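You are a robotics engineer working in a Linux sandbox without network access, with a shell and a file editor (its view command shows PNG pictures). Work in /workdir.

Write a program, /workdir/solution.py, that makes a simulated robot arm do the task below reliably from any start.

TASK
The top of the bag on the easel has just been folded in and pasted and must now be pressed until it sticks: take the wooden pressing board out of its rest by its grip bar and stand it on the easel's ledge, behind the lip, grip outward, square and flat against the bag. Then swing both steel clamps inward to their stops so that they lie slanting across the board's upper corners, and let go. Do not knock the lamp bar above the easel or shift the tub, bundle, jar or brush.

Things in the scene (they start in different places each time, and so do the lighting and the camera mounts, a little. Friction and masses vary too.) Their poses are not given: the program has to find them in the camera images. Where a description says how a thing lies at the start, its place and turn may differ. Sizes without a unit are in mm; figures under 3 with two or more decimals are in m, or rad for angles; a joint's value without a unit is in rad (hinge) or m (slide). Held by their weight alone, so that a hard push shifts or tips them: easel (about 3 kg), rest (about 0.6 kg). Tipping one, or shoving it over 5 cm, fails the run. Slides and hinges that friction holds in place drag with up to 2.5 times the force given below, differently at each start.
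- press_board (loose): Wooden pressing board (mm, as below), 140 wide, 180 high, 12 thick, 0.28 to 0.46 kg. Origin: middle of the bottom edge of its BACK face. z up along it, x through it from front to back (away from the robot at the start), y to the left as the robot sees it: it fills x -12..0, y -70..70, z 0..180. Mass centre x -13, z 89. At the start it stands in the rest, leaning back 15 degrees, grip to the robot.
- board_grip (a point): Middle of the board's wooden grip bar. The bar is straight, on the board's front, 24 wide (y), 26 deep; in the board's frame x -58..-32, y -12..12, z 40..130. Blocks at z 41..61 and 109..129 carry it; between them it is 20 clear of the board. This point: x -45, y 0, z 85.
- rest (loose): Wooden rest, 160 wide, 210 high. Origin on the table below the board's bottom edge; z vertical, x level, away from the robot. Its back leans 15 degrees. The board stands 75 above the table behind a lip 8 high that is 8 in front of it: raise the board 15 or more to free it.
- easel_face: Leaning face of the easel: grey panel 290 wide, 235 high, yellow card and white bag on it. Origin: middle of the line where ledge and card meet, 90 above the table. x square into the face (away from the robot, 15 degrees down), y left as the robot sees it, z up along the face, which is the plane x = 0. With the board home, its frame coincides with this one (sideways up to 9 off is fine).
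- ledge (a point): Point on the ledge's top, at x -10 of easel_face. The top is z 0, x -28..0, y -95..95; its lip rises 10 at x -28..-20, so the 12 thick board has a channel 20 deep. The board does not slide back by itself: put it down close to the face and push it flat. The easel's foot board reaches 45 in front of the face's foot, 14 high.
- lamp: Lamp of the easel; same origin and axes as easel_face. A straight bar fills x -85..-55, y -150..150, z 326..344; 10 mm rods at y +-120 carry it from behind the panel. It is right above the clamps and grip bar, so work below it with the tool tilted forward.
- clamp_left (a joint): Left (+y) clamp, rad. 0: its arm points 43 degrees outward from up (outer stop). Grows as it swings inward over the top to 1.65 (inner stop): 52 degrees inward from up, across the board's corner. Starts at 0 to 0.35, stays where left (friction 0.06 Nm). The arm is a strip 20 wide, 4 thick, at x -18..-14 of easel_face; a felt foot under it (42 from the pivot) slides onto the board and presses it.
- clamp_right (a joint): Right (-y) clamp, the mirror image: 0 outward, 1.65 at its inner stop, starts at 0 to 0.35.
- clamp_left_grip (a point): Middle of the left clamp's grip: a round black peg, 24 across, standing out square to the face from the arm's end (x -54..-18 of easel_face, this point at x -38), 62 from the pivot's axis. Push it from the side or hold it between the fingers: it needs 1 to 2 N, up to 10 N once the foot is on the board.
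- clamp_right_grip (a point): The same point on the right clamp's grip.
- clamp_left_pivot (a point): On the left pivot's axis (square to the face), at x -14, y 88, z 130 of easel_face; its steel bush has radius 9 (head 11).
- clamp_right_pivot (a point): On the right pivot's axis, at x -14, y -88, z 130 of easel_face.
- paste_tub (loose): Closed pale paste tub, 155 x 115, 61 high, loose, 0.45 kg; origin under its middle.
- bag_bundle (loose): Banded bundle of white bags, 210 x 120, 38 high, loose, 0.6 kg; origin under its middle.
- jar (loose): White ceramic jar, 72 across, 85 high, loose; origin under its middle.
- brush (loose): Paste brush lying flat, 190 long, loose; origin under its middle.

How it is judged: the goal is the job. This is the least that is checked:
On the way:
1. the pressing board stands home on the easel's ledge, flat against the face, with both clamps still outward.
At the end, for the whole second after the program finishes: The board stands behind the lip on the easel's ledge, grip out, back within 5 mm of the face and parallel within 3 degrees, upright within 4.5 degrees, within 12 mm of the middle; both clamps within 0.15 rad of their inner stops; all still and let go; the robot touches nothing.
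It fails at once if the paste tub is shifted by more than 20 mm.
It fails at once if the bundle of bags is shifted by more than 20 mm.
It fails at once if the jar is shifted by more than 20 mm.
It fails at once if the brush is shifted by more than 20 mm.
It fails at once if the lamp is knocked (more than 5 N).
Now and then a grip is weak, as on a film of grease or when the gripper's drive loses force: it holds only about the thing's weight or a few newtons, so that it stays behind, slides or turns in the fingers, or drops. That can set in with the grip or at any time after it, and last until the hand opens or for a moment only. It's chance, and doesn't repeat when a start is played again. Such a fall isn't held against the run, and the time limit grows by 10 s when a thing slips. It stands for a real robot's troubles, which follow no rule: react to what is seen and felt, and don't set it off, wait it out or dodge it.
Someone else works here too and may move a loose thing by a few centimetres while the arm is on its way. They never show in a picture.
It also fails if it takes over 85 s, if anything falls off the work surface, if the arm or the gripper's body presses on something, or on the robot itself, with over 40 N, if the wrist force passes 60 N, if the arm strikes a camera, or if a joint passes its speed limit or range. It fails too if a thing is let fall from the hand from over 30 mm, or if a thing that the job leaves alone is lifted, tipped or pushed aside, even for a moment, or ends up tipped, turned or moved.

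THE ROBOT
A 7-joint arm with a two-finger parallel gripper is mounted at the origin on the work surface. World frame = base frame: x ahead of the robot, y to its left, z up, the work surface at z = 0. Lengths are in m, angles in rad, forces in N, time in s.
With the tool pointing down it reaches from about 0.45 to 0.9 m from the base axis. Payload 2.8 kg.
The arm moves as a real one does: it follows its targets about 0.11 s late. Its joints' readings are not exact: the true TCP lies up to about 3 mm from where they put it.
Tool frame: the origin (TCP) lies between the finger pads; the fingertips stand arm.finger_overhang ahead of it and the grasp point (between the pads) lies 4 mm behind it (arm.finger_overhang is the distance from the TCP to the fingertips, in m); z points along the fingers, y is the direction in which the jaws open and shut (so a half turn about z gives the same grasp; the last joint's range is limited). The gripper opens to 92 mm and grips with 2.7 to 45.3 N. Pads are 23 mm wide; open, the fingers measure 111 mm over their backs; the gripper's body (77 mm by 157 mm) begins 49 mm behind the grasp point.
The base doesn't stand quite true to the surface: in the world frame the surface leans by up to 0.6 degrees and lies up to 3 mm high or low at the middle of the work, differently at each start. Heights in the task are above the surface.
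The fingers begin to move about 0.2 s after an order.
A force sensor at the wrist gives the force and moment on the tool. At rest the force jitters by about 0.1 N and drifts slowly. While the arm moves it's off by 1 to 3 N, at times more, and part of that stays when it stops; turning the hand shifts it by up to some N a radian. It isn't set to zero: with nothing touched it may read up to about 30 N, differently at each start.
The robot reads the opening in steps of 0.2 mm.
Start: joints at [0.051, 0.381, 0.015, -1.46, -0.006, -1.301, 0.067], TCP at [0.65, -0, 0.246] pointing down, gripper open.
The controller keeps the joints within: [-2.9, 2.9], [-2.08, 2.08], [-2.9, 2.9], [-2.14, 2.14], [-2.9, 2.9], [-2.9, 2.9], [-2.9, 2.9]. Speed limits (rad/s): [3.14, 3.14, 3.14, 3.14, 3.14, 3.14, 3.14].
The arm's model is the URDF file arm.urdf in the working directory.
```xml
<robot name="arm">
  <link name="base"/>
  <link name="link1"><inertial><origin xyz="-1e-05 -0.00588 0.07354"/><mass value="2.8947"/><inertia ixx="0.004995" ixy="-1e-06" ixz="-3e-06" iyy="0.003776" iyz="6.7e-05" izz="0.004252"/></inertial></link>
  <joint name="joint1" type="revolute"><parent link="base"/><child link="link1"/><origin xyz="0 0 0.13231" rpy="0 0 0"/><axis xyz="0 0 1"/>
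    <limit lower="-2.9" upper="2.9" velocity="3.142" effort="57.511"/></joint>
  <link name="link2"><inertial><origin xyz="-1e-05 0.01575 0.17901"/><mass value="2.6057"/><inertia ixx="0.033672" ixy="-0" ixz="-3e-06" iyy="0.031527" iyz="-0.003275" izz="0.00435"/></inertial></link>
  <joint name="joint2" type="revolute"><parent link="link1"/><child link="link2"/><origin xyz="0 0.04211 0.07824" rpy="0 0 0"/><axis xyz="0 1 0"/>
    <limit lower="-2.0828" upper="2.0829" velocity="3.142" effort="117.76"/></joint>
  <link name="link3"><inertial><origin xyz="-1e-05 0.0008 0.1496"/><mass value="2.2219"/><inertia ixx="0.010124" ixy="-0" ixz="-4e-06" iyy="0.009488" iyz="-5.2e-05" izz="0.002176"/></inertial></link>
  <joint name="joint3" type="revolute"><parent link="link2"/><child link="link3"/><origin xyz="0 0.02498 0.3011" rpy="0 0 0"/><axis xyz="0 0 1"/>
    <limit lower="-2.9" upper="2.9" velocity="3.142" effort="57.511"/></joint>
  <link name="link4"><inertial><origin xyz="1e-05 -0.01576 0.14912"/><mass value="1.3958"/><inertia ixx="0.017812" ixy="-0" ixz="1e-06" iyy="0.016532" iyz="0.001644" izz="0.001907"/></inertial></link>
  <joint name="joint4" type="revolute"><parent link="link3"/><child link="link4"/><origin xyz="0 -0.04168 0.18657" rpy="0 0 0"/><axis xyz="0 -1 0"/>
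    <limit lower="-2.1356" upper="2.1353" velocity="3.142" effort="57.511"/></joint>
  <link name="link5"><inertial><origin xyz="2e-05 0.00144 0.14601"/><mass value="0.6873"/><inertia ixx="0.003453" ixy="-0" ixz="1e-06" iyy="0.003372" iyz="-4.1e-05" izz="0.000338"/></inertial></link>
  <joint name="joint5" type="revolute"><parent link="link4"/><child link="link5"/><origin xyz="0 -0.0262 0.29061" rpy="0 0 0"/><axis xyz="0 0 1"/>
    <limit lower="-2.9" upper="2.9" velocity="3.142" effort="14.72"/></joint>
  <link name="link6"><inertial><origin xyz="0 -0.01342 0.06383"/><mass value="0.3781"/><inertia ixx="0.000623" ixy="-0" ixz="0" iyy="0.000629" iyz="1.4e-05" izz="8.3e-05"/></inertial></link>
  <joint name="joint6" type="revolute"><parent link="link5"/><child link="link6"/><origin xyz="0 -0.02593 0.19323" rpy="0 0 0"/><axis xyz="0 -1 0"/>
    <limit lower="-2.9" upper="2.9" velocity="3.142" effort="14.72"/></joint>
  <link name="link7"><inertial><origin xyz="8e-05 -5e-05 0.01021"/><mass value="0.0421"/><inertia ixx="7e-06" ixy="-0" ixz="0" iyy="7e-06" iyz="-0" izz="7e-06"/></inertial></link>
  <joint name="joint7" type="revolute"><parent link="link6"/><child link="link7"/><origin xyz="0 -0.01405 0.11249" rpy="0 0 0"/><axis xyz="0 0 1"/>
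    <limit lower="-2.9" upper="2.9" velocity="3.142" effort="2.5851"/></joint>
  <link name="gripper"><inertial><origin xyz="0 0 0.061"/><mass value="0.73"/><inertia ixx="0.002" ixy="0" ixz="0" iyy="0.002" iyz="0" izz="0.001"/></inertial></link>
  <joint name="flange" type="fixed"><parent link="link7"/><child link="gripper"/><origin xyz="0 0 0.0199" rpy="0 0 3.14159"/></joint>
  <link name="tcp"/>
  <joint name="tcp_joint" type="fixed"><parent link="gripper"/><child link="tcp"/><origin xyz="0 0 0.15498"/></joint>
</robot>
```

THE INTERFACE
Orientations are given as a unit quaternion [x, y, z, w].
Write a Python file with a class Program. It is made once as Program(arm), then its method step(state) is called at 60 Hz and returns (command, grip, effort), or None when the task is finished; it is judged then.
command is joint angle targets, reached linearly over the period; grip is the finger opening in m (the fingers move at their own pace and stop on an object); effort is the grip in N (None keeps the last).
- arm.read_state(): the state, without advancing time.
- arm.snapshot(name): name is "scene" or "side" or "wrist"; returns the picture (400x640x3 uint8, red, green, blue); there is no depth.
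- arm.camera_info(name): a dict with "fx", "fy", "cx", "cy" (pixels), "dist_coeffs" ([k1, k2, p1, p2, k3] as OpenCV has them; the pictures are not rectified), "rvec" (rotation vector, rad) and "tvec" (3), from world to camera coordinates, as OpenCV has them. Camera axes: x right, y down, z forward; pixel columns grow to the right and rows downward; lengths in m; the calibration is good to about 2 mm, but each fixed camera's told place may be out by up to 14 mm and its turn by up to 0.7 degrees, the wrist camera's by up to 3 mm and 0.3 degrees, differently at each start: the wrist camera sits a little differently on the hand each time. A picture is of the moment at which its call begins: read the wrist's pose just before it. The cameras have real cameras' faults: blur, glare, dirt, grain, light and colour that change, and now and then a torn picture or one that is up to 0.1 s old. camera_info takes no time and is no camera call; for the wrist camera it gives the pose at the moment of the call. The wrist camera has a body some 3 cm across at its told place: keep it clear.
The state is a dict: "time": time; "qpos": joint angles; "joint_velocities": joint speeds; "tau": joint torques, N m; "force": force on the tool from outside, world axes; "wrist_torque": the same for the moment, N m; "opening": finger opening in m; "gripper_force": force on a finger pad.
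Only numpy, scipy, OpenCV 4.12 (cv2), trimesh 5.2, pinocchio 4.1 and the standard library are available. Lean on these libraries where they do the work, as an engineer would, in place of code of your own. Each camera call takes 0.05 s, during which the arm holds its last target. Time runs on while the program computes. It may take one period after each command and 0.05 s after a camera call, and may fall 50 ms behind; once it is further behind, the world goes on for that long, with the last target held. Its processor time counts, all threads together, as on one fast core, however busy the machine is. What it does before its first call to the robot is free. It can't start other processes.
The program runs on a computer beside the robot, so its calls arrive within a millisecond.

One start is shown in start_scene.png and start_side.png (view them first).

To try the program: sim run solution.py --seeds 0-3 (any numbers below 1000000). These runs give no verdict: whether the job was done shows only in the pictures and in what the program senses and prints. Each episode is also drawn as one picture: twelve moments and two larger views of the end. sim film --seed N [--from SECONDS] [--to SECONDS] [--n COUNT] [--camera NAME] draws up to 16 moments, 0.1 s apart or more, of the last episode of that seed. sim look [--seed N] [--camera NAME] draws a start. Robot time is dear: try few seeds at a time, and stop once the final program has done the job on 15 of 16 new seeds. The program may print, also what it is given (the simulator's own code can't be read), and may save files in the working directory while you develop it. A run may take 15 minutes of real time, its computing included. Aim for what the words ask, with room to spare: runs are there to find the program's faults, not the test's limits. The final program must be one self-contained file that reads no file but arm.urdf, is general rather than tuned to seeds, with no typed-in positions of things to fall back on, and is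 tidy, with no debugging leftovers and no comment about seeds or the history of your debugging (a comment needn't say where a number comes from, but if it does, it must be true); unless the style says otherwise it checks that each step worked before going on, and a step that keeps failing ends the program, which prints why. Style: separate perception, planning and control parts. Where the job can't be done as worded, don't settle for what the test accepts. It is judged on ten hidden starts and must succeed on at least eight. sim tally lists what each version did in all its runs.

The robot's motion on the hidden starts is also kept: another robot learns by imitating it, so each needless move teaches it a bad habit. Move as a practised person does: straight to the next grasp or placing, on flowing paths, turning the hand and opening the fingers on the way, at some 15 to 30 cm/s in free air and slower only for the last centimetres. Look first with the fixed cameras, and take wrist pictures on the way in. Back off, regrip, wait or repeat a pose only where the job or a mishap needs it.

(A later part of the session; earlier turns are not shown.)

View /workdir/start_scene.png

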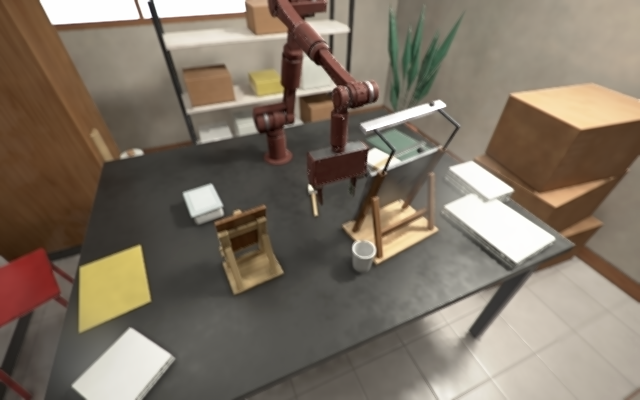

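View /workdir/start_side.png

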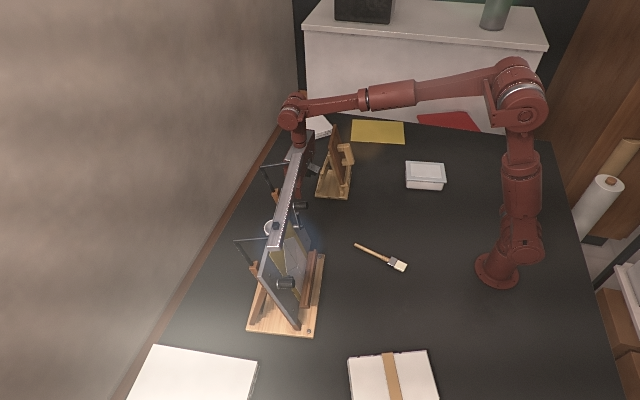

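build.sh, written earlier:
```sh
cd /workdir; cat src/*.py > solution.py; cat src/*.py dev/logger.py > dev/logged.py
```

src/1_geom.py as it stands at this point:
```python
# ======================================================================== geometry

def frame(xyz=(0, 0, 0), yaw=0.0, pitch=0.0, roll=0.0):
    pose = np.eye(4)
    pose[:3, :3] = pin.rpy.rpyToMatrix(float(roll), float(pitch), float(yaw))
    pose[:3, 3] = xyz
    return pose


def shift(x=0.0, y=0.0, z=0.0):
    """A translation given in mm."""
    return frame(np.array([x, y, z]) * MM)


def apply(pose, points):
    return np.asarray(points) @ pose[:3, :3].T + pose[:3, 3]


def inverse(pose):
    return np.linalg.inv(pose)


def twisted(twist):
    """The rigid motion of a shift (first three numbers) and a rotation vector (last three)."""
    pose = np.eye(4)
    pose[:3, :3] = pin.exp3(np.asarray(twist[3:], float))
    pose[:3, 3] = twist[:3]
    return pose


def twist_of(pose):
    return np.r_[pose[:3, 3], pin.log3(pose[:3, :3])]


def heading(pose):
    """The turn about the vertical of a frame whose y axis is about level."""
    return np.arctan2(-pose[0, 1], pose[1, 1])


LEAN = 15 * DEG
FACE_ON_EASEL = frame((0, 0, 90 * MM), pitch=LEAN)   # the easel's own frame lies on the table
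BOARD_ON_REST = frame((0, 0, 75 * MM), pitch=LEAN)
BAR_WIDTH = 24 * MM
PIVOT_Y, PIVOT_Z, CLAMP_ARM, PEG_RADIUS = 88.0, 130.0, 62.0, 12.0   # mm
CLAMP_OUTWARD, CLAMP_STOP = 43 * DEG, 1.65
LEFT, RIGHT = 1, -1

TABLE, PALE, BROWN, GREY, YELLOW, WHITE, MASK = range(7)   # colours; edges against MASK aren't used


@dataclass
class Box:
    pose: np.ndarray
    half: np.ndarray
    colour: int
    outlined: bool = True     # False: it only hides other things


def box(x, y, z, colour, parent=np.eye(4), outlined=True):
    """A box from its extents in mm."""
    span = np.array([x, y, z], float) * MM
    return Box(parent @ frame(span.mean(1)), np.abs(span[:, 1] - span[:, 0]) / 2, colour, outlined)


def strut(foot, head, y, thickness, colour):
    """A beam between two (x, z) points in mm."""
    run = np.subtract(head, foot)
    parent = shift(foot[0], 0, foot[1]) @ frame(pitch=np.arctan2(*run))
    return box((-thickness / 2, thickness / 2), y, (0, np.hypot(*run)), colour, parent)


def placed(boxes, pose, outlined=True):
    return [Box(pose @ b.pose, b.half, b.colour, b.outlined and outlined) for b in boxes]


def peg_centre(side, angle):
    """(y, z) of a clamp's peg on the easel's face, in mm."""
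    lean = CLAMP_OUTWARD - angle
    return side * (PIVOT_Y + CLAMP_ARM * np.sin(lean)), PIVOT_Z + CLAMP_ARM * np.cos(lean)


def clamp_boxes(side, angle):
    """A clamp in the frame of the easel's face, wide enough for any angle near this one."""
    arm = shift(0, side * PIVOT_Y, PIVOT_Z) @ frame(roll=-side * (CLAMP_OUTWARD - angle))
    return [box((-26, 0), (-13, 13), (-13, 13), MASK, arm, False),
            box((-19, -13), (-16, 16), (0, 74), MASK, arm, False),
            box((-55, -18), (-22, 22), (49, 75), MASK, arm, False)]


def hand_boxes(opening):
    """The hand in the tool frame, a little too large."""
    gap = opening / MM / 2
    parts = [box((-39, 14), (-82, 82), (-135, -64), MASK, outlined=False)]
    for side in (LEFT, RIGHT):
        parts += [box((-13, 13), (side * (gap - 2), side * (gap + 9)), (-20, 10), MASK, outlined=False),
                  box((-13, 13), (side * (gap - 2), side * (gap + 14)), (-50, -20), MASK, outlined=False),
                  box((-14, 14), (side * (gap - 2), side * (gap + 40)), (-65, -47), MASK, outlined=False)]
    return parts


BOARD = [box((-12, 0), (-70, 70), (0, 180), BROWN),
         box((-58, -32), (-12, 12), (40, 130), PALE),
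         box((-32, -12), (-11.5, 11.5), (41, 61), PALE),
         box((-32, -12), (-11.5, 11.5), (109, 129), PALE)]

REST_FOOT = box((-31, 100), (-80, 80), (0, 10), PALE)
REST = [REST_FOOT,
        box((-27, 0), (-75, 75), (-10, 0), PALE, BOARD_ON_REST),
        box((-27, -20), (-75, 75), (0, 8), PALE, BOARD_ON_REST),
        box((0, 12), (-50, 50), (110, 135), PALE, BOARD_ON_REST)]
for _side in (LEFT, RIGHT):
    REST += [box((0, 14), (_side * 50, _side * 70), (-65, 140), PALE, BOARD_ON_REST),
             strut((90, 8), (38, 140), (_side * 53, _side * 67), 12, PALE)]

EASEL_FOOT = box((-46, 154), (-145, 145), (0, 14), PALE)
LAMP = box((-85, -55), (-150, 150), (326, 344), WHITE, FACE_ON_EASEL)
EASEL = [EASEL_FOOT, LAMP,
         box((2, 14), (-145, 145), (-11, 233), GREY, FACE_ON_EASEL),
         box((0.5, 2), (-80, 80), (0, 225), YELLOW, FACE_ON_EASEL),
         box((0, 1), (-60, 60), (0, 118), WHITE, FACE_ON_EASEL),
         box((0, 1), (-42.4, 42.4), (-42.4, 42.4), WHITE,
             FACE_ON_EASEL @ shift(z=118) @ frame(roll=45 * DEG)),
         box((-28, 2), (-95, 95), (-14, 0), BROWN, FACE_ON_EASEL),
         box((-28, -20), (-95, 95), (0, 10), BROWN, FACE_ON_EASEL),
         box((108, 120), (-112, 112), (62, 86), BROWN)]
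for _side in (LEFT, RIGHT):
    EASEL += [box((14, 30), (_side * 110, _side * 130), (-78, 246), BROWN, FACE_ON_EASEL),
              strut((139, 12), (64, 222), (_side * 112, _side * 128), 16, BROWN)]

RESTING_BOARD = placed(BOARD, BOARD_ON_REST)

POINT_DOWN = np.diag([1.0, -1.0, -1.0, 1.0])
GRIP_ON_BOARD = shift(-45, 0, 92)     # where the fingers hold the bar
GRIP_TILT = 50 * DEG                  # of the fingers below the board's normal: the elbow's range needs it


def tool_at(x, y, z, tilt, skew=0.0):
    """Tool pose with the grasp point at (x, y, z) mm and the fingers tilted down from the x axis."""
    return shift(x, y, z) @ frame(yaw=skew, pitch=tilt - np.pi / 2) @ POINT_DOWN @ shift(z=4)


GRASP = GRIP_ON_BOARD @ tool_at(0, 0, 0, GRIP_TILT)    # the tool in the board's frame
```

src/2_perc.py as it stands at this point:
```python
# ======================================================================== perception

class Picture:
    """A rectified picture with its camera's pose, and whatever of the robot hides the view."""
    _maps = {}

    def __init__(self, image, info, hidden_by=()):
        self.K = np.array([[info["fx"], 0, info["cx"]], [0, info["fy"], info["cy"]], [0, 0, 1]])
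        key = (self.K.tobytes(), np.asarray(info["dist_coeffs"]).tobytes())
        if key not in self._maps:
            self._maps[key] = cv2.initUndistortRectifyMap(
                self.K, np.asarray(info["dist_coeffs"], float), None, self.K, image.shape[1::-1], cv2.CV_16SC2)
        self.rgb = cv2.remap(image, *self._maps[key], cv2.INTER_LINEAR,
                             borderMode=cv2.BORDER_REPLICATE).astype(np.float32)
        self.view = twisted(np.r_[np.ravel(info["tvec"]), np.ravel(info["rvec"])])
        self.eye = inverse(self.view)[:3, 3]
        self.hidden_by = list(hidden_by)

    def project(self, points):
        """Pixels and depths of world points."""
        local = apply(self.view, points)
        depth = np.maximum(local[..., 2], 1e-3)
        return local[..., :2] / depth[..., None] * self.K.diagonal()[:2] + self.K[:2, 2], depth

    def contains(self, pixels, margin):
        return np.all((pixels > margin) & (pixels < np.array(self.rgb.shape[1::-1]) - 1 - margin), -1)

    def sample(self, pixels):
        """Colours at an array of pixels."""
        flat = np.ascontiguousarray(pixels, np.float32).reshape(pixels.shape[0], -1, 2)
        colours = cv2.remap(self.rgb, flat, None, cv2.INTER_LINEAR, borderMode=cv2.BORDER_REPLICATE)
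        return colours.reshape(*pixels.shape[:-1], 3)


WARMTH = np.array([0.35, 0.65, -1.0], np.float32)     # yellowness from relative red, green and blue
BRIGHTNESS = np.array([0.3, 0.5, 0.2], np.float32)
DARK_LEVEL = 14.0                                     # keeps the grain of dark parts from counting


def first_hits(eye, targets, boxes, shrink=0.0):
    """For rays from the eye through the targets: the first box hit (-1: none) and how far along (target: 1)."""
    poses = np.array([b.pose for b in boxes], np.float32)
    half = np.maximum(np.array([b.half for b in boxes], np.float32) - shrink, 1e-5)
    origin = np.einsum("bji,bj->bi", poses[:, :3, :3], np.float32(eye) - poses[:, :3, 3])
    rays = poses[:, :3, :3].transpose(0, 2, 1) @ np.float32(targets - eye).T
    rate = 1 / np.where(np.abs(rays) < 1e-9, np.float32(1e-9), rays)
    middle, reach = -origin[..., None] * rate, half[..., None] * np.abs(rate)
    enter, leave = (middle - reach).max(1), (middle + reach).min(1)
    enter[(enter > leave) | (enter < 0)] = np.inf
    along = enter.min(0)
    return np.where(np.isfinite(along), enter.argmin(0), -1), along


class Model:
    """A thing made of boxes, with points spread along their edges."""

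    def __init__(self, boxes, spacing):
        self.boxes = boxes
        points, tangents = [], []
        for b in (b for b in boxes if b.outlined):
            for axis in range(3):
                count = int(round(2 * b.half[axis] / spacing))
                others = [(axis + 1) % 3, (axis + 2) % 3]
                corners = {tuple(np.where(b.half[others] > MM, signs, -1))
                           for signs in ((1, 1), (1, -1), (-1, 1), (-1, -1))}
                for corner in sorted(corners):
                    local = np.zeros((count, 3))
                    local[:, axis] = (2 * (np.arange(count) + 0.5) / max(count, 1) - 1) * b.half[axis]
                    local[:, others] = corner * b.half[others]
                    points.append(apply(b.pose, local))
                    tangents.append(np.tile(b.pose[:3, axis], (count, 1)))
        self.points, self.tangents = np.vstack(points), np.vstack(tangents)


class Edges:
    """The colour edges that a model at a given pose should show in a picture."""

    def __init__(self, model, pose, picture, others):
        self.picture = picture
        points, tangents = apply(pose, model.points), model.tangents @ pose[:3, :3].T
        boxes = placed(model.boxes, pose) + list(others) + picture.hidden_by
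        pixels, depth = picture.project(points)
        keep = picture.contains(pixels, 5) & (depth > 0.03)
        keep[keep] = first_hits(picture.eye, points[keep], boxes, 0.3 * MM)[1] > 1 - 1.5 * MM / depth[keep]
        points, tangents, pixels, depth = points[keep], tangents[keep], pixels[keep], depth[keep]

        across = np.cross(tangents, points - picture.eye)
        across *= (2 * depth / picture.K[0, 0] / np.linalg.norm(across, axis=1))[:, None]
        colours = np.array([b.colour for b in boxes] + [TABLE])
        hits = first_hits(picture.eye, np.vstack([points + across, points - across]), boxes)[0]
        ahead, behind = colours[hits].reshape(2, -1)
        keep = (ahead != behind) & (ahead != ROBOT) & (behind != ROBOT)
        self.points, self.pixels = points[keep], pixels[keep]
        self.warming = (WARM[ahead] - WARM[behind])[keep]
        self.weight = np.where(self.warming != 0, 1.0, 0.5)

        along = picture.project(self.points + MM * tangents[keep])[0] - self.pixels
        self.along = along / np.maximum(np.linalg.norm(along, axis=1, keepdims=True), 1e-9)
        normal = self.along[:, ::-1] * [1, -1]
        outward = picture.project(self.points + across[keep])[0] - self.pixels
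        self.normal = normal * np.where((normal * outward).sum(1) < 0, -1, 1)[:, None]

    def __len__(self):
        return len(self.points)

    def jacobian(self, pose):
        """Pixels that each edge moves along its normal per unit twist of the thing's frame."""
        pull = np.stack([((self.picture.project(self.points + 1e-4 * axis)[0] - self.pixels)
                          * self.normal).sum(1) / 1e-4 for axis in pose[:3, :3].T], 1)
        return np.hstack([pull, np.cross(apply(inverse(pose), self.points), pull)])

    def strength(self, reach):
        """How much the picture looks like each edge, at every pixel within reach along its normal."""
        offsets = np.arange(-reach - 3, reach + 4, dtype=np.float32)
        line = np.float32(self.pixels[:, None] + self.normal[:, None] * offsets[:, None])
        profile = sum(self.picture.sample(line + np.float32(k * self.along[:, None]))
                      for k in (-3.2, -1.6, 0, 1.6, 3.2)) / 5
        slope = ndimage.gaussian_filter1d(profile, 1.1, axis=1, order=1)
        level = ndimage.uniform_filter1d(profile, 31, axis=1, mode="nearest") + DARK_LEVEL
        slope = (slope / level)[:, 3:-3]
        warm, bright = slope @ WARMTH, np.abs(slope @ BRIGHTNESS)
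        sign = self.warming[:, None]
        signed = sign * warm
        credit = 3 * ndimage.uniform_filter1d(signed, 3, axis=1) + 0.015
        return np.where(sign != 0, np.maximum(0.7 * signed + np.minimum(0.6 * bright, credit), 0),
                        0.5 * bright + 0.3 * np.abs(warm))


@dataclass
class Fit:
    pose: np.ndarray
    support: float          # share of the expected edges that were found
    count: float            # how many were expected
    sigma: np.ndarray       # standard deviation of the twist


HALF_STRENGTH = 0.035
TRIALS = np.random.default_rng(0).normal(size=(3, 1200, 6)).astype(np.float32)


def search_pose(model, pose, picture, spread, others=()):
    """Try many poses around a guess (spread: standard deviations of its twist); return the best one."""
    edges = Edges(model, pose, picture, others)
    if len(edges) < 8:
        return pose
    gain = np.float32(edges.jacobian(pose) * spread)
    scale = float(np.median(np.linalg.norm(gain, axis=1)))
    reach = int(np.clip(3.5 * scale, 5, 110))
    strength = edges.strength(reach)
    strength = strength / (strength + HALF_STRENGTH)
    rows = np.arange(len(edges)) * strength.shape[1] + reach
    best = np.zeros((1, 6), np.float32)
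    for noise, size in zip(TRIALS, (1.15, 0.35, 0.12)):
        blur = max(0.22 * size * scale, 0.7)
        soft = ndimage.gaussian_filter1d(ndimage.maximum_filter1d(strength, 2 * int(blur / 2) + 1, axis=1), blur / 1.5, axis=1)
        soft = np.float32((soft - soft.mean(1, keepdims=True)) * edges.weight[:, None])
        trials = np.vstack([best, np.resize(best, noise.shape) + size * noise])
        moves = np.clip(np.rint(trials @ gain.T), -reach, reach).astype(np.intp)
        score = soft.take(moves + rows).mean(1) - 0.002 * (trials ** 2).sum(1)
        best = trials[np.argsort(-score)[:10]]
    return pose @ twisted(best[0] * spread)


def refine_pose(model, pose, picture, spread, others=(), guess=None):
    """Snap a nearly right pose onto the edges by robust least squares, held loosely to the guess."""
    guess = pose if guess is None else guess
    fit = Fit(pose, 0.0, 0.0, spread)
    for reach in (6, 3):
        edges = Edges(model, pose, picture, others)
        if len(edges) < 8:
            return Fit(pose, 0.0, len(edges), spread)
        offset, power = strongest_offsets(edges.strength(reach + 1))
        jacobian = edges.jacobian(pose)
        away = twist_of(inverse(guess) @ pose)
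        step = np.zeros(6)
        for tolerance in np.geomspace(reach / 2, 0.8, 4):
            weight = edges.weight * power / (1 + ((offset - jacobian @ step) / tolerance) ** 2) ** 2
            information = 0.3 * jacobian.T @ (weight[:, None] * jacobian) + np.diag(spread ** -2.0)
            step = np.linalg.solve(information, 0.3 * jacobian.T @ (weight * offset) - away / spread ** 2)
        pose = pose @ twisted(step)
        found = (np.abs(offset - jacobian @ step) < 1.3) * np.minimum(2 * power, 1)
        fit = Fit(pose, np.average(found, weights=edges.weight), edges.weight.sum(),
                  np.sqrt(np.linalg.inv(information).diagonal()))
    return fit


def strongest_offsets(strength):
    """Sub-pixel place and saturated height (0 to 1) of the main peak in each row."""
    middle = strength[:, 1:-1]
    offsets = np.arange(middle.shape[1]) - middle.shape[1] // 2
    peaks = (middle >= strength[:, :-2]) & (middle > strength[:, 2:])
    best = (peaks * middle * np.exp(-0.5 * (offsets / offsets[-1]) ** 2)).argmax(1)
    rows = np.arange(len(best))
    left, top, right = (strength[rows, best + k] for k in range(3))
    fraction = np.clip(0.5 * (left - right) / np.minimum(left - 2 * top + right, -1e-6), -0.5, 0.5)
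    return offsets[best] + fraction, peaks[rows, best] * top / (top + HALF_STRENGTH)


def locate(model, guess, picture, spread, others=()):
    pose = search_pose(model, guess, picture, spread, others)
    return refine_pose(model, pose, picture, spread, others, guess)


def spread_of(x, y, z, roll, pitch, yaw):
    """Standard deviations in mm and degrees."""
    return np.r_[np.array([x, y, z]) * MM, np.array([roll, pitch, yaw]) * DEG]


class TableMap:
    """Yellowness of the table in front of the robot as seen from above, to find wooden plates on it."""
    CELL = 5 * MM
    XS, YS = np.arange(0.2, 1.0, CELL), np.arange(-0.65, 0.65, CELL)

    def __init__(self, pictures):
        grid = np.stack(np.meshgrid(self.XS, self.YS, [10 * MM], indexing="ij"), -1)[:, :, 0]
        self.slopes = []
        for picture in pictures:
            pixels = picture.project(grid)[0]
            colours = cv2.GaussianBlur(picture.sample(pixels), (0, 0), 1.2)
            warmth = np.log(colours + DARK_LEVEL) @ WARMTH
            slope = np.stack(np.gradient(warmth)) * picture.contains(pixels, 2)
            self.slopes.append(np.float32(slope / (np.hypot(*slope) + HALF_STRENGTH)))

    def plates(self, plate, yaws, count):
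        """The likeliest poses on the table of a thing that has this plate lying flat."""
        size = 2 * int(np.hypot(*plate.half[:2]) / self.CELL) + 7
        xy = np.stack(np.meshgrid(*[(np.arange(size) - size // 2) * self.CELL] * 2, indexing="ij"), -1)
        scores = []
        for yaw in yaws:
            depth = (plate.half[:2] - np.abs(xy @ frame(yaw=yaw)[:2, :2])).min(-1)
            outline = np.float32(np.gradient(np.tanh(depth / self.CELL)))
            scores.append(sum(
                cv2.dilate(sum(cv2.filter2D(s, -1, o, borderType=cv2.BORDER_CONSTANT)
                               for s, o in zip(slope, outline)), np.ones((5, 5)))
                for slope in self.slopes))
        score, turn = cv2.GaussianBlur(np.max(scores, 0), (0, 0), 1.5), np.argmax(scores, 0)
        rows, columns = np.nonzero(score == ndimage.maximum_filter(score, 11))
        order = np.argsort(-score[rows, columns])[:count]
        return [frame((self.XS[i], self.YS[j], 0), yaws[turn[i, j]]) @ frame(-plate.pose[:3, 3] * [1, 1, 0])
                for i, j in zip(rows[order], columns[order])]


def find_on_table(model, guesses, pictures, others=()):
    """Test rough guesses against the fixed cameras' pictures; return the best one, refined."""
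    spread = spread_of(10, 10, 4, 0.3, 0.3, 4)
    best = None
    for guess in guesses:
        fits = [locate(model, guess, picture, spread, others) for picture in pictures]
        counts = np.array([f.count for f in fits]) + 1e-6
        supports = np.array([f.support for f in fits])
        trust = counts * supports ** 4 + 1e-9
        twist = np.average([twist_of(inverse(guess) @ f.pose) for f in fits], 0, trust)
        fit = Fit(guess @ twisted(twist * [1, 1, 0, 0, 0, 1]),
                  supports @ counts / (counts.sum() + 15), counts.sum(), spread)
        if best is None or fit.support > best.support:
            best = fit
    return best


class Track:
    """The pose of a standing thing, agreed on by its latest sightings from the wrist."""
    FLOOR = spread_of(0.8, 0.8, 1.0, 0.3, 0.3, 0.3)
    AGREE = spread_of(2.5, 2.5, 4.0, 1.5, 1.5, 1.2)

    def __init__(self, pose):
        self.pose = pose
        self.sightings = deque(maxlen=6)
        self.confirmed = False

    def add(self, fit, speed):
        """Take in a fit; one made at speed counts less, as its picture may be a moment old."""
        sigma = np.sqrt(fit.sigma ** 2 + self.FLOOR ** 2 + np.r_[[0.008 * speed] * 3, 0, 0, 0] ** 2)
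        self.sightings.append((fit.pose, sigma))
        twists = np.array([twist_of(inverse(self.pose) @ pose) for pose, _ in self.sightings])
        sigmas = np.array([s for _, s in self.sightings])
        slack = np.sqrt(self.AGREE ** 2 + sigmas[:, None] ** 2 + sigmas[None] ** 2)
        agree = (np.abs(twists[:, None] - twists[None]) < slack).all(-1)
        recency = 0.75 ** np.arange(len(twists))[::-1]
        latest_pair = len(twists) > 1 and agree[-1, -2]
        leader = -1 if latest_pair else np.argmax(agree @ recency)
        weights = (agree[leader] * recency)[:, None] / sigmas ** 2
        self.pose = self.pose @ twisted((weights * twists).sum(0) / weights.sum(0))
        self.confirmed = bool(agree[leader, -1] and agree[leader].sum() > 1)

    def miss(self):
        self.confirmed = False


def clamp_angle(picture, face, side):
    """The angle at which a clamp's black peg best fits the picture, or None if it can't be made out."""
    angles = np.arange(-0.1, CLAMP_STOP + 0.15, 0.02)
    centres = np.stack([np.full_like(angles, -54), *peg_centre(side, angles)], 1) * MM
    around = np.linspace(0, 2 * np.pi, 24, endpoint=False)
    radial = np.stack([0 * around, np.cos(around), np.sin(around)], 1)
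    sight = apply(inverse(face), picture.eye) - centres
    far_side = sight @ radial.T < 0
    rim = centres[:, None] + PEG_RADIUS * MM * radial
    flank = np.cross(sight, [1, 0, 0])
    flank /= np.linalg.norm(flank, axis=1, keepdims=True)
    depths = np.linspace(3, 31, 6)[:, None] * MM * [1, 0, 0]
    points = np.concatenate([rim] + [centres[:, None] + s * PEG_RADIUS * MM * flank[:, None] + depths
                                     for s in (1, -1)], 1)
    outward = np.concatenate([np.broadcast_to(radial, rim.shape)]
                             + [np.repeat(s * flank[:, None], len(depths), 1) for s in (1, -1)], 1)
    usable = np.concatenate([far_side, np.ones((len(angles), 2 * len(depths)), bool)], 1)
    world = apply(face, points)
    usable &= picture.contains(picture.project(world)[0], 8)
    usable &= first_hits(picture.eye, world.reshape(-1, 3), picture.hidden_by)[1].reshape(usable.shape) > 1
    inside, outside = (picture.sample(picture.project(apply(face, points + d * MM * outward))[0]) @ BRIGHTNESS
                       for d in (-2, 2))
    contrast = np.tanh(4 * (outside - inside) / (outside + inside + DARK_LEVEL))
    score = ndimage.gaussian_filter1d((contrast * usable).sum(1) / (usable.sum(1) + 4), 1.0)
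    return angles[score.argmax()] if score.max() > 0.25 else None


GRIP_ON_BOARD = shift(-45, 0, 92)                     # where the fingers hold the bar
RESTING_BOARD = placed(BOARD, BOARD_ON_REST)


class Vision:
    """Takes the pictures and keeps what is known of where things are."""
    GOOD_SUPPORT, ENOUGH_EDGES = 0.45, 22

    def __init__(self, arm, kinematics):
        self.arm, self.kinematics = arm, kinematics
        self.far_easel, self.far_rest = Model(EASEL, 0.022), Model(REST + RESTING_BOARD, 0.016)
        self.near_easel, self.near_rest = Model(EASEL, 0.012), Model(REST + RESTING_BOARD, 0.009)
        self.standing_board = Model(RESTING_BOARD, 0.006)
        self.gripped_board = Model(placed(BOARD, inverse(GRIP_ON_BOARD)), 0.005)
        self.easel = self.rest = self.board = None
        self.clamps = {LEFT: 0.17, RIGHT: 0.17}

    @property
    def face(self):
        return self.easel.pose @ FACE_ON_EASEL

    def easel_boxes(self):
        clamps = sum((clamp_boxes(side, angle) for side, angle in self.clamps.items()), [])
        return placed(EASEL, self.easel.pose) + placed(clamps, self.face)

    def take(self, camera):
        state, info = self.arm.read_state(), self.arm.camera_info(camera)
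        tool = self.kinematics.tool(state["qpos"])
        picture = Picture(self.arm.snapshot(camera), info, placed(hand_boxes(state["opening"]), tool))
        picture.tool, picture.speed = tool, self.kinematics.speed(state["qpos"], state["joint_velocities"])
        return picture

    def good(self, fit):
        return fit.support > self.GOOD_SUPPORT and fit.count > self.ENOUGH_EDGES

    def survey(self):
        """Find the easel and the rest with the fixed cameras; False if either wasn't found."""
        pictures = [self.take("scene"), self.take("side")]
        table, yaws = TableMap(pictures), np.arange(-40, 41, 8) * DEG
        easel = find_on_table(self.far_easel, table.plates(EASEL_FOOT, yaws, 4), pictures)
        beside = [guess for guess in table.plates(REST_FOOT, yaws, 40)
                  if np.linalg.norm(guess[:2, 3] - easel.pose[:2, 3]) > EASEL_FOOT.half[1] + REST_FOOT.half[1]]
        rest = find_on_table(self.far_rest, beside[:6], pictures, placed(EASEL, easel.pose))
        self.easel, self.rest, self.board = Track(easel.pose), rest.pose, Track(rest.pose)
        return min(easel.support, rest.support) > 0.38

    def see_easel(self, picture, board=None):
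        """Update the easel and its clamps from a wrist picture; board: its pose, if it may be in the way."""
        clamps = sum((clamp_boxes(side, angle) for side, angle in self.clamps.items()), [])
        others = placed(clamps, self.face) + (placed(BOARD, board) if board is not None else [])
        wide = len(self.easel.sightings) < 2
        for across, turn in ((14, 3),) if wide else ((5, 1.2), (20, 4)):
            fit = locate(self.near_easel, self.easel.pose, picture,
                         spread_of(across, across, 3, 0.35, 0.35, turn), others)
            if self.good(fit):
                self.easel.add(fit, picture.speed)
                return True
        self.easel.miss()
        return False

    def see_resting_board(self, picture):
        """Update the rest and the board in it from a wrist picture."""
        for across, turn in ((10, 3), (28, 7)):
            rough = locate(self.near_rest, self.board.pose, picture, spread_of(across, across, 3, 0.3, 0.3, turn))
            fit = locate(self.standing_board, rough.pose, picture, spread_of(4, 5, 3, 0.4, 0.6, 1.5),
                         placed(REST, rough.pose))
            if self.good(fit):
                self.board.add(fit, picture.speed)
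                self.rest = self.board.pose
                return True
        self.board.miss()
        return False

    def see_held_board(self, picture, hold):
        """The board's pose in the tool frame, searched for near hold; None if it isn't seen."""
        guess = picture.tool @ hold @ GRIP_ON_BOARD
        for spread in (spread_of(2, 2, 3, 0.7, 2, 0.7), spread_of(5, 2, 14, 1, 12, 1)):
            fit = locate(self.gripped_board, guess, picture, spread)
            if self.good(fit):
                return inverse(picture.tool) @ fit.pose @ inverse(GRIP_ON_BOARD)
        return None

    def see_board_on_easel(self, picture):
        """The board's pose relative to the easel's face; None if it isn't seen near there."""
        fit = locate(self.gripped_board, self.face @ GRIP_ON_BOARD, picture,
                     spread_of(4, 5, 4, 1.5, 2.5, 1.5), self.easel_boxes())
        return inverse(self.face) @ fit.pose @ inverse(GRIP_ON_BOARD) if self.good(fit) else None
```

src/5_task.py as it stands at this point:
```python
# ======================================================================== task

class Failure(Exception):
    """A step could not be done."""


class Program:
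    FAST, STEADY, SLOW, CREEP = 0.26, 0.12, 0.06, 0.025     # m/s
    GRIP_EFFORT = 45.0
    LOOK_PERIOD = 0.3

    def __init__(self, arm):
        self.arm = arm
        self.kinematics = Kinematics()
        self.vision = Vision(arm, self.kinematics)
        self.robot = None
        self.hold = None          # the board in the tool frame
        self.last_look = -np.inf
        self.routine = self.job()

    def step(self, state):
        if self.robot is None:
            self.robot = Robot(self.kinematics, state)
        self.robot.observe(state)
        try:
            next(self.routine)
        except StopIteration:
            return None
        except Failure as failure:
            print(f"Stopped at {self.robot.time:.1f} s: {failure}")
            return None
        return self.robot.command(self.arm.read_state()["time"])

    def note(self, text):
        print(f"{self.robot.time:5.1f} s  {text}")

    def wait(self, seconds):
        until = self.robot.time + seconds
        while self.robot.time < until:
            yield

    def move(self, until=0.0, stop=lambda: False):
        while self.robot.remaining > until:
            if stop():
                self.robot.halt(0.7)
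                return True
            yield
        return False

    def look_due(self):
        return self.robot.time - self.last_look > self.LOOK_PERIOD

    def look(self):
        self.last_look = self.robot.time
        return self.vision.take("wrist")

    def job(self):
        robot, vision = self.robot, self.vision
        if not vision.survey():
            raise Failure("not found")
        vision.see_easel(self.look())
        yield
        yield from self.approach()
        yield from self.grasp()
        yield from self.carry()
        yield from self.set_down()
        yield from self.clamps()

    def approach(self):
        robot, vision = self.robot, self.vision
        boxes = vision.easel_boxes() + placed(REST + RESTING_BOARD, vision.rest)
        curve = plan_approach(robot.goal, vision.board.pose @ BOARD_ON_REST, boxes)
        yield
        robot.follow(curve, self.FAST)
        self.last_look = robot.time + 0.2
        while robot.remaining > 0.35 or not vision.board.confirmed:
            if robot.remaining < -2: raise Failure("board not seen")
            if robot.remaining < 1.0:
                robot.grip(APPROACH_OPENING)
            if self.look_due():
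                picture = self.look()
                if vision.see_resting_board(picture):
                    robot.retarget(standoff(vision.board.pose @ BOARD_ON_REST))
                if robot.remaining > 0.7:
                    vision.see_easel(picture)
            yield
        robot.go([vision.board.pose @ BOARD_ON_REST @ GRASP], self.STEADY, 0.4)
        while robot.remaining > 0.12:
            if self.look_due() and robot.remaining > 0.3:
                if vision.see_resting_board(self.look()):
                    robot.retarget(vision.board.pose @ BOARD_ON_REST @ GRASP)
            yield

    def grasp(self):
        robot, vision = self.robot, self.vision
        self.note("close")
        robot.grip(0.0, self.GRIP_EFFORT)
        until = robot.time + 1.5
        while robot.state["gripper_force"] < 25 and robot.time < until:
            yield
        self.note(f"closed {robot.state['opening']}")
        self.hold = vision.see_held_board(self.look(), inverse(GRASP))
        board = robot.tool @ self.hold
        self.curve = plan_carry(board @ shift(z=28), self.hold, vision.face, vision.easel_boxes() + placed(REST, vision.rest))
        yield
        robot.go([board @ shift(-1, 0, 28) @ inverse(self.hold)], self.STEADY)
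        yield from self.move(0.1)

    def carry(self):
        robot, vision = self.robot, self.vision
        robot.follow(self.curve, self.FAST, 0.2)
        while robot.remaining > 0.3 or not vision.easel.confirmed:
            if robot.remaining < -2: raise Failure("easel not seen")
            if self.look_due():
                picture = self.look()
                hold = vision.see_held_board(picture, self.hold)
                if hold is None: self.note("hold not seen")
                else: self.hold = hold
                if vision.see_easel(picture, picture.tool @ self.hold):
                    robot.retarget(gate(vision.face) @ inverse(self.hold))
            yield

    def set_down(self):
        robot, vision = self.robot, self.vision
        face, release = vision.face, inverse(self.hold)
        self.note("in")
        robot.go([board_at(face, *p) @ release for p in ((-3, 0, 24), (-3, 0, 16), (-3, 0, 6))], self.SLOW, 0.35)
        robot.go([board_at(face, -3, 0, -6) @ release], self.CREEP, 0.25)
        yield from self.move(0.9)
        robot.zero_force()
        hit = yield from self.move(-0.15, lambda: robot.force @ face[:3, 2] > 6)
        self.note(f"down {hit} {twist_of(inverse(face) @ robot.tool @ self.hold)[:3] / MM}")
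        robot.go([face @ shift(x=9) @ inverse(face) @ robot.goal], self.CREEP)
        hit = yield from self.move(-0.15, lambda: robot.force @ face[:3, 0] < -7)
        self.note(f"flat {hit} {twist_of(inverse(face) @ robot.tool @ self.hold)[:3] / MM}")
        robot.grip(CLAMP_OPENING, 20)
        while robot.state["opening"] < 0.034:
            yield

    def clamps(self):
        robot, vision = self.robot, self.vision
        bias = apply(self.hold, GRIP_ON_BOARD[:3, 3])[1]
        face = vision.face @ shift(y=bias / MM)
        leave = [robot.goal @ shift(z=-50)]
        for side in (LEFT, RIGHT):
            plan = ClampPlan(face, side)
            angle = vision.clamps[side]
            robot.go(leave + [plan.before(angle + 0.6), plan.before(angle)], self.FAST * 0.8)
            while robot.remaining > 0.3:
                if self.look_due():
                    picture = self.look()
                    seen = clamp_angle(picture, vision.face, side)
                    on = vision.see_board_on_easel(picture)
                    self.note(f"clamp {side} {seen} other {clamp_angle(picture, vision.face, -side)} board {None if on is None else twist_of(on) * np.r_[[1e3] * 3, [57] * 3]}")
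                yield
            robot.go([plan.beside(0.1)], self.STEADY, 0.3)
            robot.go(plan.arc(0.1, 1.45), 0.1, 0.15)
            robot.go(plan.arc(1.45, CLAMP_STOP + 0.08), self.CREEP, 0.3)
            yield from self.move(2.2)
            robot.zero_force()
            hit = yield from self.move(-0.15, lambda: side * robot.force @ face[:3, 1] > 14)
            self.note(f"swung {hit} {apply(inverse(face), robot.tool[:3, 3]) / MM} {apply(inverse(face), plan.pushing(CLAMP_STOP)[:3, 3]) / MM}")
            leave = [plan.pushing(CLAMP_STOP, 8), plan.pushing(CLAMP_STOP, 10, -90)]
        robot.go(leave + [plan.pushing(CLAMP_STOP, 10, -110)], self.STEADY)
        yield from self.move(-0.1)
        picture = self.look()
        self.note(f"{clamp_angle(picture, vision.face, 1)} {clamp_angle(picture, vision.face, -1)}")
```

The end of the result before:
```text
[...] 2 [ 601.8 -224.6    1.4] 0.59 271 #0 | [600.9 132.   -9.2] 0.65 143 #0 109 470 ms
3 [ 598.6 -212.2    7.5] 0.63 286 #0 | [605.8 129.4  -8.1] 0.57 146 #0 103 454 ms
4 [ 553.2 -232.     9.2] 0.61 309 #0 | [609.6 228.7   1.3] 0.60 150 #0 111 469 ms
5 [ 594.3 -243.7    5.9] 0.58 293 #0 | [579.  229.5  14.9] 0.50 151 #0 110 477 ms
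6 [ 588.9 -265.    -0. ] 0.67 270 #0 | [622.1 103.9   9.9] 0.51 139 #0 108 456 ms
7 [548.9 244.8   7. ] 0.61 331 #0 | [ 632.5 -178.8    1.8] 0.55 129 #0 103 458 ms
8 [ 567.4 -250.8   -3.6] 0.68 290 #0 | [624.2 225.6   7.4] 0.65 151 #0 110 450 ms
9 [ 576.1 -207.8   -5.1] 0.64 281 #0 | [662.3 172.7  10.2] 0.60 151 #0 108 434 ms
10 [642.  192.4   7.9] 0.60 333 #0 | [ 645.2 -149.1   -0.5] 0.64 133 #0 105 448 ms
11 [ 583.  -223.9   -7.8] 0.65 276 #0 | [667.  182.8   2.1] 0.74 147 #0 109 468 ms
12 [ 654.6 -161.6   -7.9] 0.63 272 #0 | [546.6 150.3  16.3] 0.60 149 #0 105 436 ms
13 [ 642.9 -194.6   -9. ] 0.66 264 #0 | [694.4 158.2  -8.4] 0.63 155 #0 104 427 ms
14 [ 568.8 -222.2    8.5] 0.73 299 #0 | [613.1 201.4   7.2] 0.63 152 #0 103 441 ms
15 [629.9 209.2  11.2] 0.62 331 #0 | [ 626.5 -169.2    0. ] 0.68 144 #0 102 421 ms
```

```bash
cd /workdir; python3 - <<'E'
s=open('src/1_geom.py').read()
s=s.replace("box((-46, 154)","box((-49, 151)").replace("strut((139, 12), (64, 222)","strut((136, 12), (62, 222)").replace("box((108, 120)","box((105, 117)")
open('src/1_geom.py','w').write(s)
s=open('src/2_perc.py').read()
s=s.replace("best.support > 0.7:","best.support > 0.8:").replace("best.support < 0.55","best.support < 0.64")
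s=s.replace("inverse(GRIP_ON_BOARD) if self.good(fit) else None","inverse(GRIP_ON_BOARD) if fit.support > 0.58 else None")
s=s.replace("GOOD_SUPPORT, ENOUGH_EDGES = 0.45, 22","GOOD_SUPPORT, ENOUGH_EDGES = 0.5, 30")
s=s.replace("> 0.38","> 0.33")
open('src/2_perc.py','w').write(s)
E
cat > src/5_task.py <<'E'
# ======================================================================== task

class Failure(Exception):
    """A step could not be done."""


class Mishap(Exception):
    """The board isn't where the plan has it; the task has to take stock and go on from there."""


def slip_between(hold, other):
    """How far (m) and by what angle the board has moved in the fingers from one hold to the other."""
    twist = twist_of(inverse(hold @ GRIP_ON_BOARD) @ other @ GRIP_ON_BOARD)
    return np.linalg.norm(twist[:3]), np.linalg.norm(twist[3:])


class Program:
    FAST, STEADY, SLOW, CREEP = 0.26, 0.12, 0.06, 0.022     # m/s
    GRIP_EFFORT = 45.0

    def __init__(self, arm):
        self.arm = arm
        self.kinematics = Kinematics()
        self.vision = Vision(arm, self.kinematics)
        self.robot = None
        self.hold = None          # the board in the tool frame
        self.last_look = -np.inf
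        self.routine = self.job()

    def step(self, state):
        if self.robot is None:
            self.robot = Robot(self.kinematics, state)
        self.robot.observe(state)
        try:
            next(self.routine)
        except StopIteration:
            return None
        except Failure as failure:
            print(f"Stopped at {self.robot.time:.1f} s: {failure}")
            return None
        return self.robot.command(self.arm.read_state()["time"])

    def note(self, text):
        print(f"{self.robot.time:5.1f} s  {text}")

    def wait(self, seconds):
        until = self.robot.time + seconds
        while self.robot.time < until:
            yield

    def move(self, until=0.0, stop=lambda: False):
        while self.robot.remaining > until:
            if stop():
                self.robot.halt(0.8)
                return True
            yield
        return False

    def look(self):
        """A wrist picture. The target runs ahead before and after, to bridge the hold that it causes."""
        self.robot.lead = 1.35 * TICK
        yield
        self.last_look = self.robot.time
        picture = self.vision.take("wrist")
        self.robot.lead = 1.35 * TICK
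        return picture

    def since_look(self):
        return self.robot.time - self.last_look

    def job(self):
        robot, vision = self.robot, self.vision
        if not vision.survey():
            raise Failure("not found")
        vision.see_easel(vision.take("wrist"))
        try:
            yield from self.approach()
            yield from self.grasp()
            yield from self.carry()
            yield from self.set_down()
        except Mishap as mishap:
            self.note(f"MISHAP {mishap}")
            robot.halt()
            for _ in range(8):
                yield from self.wait(0.15)
                hold = vision.see_held_board((yield from self.look()), self.hold, True)
                self.note(f"{robot.state['opening']:.4f} {robot.state['gripper_force']:.0f} {None if hold is None else twist_of(inverse(GRIP_ON_BOARD) @ GRASP @ hold @ GRIP_ON_BOARD) * np.r_[[1e3] * 3, [57] * 3]}")
            vision.take("side"), vision.take("scene")
            return
        yield from self.clamps()

    def approach(self):
        robot, vision = self.robot, self.vision
        boxes = vision.easel_boxes() + placed(REST + RESTING_BOARD, vision.rest)
        curve = plan_approach(robot.goal, vision.board.pose @ BOARD_ON_REST, boxes)
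        yield
        robot.follow(curve, self.FAST)
        yield from self.move(0.85)
        robot.grip(APPROACH_OPENING)
        while robot.remaining > 0.35 or not vision.board.confirmed:
            if robot.remaining < -2: raise Failure("board not seen")
            if self.since_look() > 0.35:
                if vision.see_resting_board((yield from self.look())):
                    robot.retarget(standoff(vision.board.pose @ BOARD_ON_REST))
            yield
        robot.go([vision.board.pose @ BOARD_ON_REST @ GRASP], self.STEADY, 0.4)
        while robot.remaining > 0.1:
            if self.since_look() > 0.3 and robot.remaining > 0.3:
                if vision.see_resting_board((yield from self.look())):
                    robot.retarget(vision.board.pose @ BOARD_ON_REST @ GRASP)
            yield

    def feel_grip(self):
        state = self.robot.state
        if abs(state["opening"] - BAR_WIDTH) > 3 * MM:
            raise Mishap("the bar is not between the fingers")
        if state["gripper_force"] < 0.7 * self.GRIP_EFFORT:
            raise Mishap("the grip has gone weak")
        return False

    def check_hold(self, picture):
        hold = self.vision.see_held_board(picture, self.hold)
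        if hold is None:
            self.note("hold not seen")
            return
        slide, turn = slip_between(self.hold, hold)
        if slide > 5 * MM or turn > 4 * DEG:
            raise Mishap("the board has slipped")

    def grasp(self):
        robot, vision = self.robot, self.vision
        robot.grip(0.0, self.GRIP_EFFORT)
        until = robot.time + 0.9
        while robot.state["gripper_force"] < 0.8 * self.GRIP_EFFORT and robot.time < until:
            yield
        self.hold = inverse(GRASP)
        self.feel_grip()
        picture = yield from self.look()
        self.hold = vision.see_held_board(picture, self.hold)
        board = robot.tool @ self.hold
        vision.see_easel(picture, board)
        robot.go([board @ shift(-1, 0, 28) @ inverse(self.hold)], self.STEADY)
        yield
        self.curve = plan_carry(board @ shift(-1, 0, 28), self.hold, vision.face, vision.easel_boxes() + placed(REST, vision.rest))
        yield from self.move(0.15, self.feel_grip)
        self.check_hold((yield from self.look()))

    def carry(self):
        robot, vision = self.robot, self.vision
        robot.follow(self.curve, self.FAST, 0.2)
        looks = [0.7 * robot.remaining, 0.4 * robot.remaining, 0.2]
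        while looks or not vision.easel.confirmed:
            if robot.remaining < -2: raise Failure("easel not seen")
            yield from self.move(looks.pop(0) if looks else robot.remaining - 0.15, self.feel_grip)
            picture = yield from self.look()
            self.check_hold(picture)
            if vision.see_easel(picture, picture.tool @ self.hold):
                robot.retarget(gate(vision.face) @ inverse(self.hold))

    def board_on_face(self):
        return (inverse(self.vision.face) @ self.robot.tool @ self.hold)[:3, 3] / MM

    def set_down(self):
        robot, vision = self.robot, self.vision
        face, release = vision.face, inverse(self.hold)
        robot.go([board_at(face, *p) @ release for p in ((-3, 0, 24), (-3, 0, 17), (-3, 0, 7))], self.SLOW, 0.35)
        robot.go([board_at(face, -3, 0, -7) @ release], self.CREEP, 0.25)
        yield from self.move(robot.remaining - 0.35, self.feel_grip)
        picture = yield from self.look()
        self.check_hold(picture)
        yield from self.move(robot.remaining - 0.2, self.feel_grip)
        robot.zero_force()
        hit = yield from self.move(-0.15, lambda: robot.force @ face[:3, 2] > 4)
        self.note(f"down {hit} {self.board_on_face()}")
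        robot.go([face @ shift(x=11) @ inverse(face) @ robot.goal], self.CREEP)
        hit = yield from self.move(-0.15, lambda: robot.force @ face[:3, 0] < -5.5)
        self.note(f"flat {hit} {self.board_on_face()}")
        robot.grip(CLAMP_OPENING)
        while robot.state["opening"] < 0.034:
            yield
        picture = yield from self.look()
        vision.see_easel(picture, vision.face)
        on = vision.see_board_on_easel(picture)
        self.note(f"board {None if on is None else twist_of(on) * np.r_[[1e3] * 3, [57] * 3]}")

    def clamps(self):
        robot, vision = self.robot, self.vision
        bias = apply(self.hold, GRIP_ON_BOARD[:3, 3])[1]
        leave = [robot.goal @ shift(z=-50)]
        for side in (LEFT, RIGHT):
            face = vision.face @ shift(y=bias / MM)
            plan = ClampPlan(face, side)
            before, behind = plan.entry(0.0)
            robot.go(leave + [plan.pushing(0.5, 4, plan.CLEAR), before], self.FAST * 0.8)
            robot.go([behind], self.STEADY, 0.35)
            robot.go(plan.arc(-0.13, 1.42), 0.1, 0.2)
            yield from self.move(0.0)
            robot.go(plan.arc(1.42, CLAMP_STOP + 0.16), self.CREEP, 0.3) if False else None
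            robot.end += 0
            yield from self.push_home(plan, face, side)
            vision.clamps[side] = CLAMP_STOP
            picture = yield from self.look()
            vision.see_easel(picture, vision.face)
            self.note(f"clamp {clamp_angle(picture, vision.face, side)} easel {twist_of(inverse(face) @ vision.face) * np.r_[[1e3] * 3, [57] * 3]}")
            leave = [plan.pushing(CLAMP_STOP, 8), plan.pushing(CLAMP_STOP, 10, -90)]
        robot.go(leave + [plan.pushing(CLAMP_STOP, 10, -110)], self.STEADY)
        yield from self.move(-0.1)
        picture = yield from self.look()
        vision.see_easel(picture, vision.face)
        on = vision.see_board_on_easel(picture)
        self.note(f"{clamp_angle(picture, vision.face, 1)} {clamp_angle(picture, vision.face, -1)} board {None if on is None else twist_of(on) * np.r_[[1e3] * 3, [57] * 3]}")
E
python3 - <<'E'
s=open('/workdir/src/5_task.py').read()
a=s.index("            yield from self.move(0.0)\n            robot.go(plan.arc(1.42");b=s.index("            vision.clamps[side] = CLAMP_STOP")
s=s[:a]+'''            robot.go(plan.arc(1.42, CLAMP_STOP + 0.18), self.CREEP, 0.3)
            short = lambda: side * (inverse(face) @ (robot.tool - plan.pushing(CLAMP_STOP)))[1, 3] / MM
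            yield from self.move(0.5, None) if False else ()
            while short() > 7 and robot.remaining > 0:
                yield
            robot.zero_force()
            hit = yield from self.move(-0.15, lambda: short() < 4 and side * robot.force @ face[:3, 1] > 3)
            self.note(f"swung {hit} {short():.1f}")
'''.replace("            yield from self.move(0.5, None) if False else ()\n","")+s[b:]
open('/workdir/src/5_task.py','w').write(s)
E
sh dev/build.sh; sim run dev/logged.py --seeds 2-7
```

```text
seed 2: ran (18.19 s, 0.36 s of it while the program computed)
  peaks (forces smoothed over 0.04 s; joint_speed as a share of its limit): {'wrist_N': 19.94, 'joint_speed': 0.52}; upsets: ['easel was moved 19 mm at 5.9 s']
  printed:
      6.2 s  down True [-1.4 -3.   8.6]
      7.0 s  flat False [ 8.4 -2.7  5.7]
      7.3 s  board None
     11.3 s  swung False -6.7
     11.3 s  clamp None easel [-1.8 -0.1 -0.6  0.  -0.   0. ]
     15.5 s  swung False 6.9
     15.5 s  clamp None easel [10.6 -9.9  0.4  0.1  0.2  0.1]
     16.8 s  None 1.7200000000000002 board [ 2.4  8.6 -1.6 -0.2 -1.7 -0.8]
    /workdir/data/run_1799222425.82.pkl
seed 3: ran (16.95 s, 0.37 s of it while the program computed)
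  peaks (forces smoothed over 0.04 s; joint_speed as a share of its limit): {'wrist_N': 12.99, 'joint_speed': 0.44}; upsets: ['easel was moved 25 mm at 4.3 s']
  printed:
      5.8 s  down True [-4.7 -3.3 15.5]
      6.3 s  flat True [ 1.1 -6.2 16.7]
      6.6 s  board [ 2.7 -8.5  1.1 -3.  -1.3 -0.4]
     10.7 s  swung False -6.4
     10.7 s  clamp 0.08000000000000004 easel [23.1 23.4  7.4 -0.6 -0.1  2.5]
     14.3 s  swung True -0.7
     14.3 s  clamp 1.6400000000000003 easel [ 0.4 -0.4  0.9  0.1 -0.1 -0. ]
     15.6 s  0.08000000000000004 1.6600000000000001 board [-0.9 -4.2 -4.7  0.3  1.2  0.1]
    /workdir/data/run_1799222425.08.pkl
seed 4: ran (17.43 s, 0.4 s of it while the program computed)
  peaks (forces smoothed over 0.04 s; joint_speed as a share of its limit): {'wrist_N': 30.35, 'joint_speed': 0.52}
  printed:
      7.5 s  down True [-1.2 -0.4 -0.2]
      7.8 s  flat True [-0.8 -0.4 -0.2]
      8.1 s  board None
     11.4 s  swung True 1.4
     11.4 s  clamp 1.5600000000000003 easel [ 0.6  0.7 -3.2  0.   0.  -0.3]
     14.8 s  swung True 1.4
     14.8 s  clamp None easel [ 0.  -0.2  0.  -0.   0.  -0. ]
     16.1 s  0.6200000000000002 None board None
    /workdir/data/run_1799222425.62.pkl
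seed 5: ran (14.98 s, 0.33 s of it while the program computed)
  peaks (forces smoothed over 0.04 s; joint_speed as a share of its limit): {'wrist_N': 12.88, 'joint_speed': 0.41}
  printed:
      7.5 s  down False [-2.8  0.  -6.8]
      7.9 s  flat True [ 1.1 -0.4 -6.8]
      8.2 s  board [-1.9 -2.1 -3.9  0.2  0.3  2. ]
     11.8 s  swung True -1.4
     11.8 s  clamp 1.6200000000000003 easel [ 0.1 -1.4 -0.5 -0.  -0.   0. ]
     12.1 s  swung True -42.5
     12.1 s  clamp None easel [ 0.  -0.8 -0.1 -0.  -0.  -0. ]
     13.6 s  None None board None
    /workdir/data/run_1799222423.48.pkl
seed 6: ran (5.93 s, 0.35 s of it while the program computed)
  peaks (forces smoothed over 0.04 s; joint_speed as a share of its limit): {'wrist_N': 3.8, 'joint_speed': 0.36}
  printed:
      3.1 s  MISHAP the grip has gone weak
      3.3 s  0.0238 31 [-1.  -0.9 -5.  -0.2  2.7  0. ]
      3.5 s  0.0238 31 [-1.5 -0.8 -7.3 -0.3  2.9 -0.1]
      3.6 s  0.0238 31 [-1.8 -0.9 -8.6 -0.3  3.1 -0. ]
      3.8 s  0.0238 31 [-1.9 -0.7 -9.1 -0.3  3.1 -0.1]
      4.0 s  0.0238 31 [-2.  -0.8 -9.2 -0.2  3.1 -0. ]
      4.1 s  0.0238 31 [-2.  -0.8 -9.3 -0.3  3.1 -0. ]
      4.3 s  0.0238 31 [-2.  -0.8 -9.3 -0.3  3.1 -0. ]
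      4.5 s  0.0238 31 [-2.  -0.9 -9.4 -0.3  3.1 -0. ]
    /workdir/data/run_1799222437.31.pkl
seed 7: ran (14.62 s, 0.37 s of it while the program computed)
  peaks (forces smoothed over 0.04 s; joint_speed as a share of its limit): {'wrist_N': 13.71, 'joint_speed': 0.36}
  printed:
      7.3 s  down True [-1.5 -0.3 -3.3]
      7.5 s  flat True [-0.7 -0.3 -3.3]
      7.8 s  board [ 0.4  0.9 -1.   0.6 -0.3  0.8]
     11.4 s  swung True -2.0
     11.5 s  clamp 1.6200000000000003 easel [-0.1 -0.2 -0.1  0.  -0.  -0.1]
     11.7 s  swung True -41.4
     11.7 s  clamp None easel [-0.1  0.   0.2 -0.   0.  -0.1]
     13.3 s  None None board None
    /workdir/data/run_1799222443.57.pkl
seed 2 drawn, picture: /workdir/pics/film_25_2.png
seed 3 drawn, picture: /workdir/pics/film_25_3.png
seed 4 drawn, picture: /workdir/pics/film_25_4.png
seed 5 drawn, picture: /workdir/pics/film_25_5.png
seed 6 drawn, picture: /workdir/pics/film_25_6.png
seed 7 drawn, picture: /workdir/pics/film_25_7.png
6 run
```

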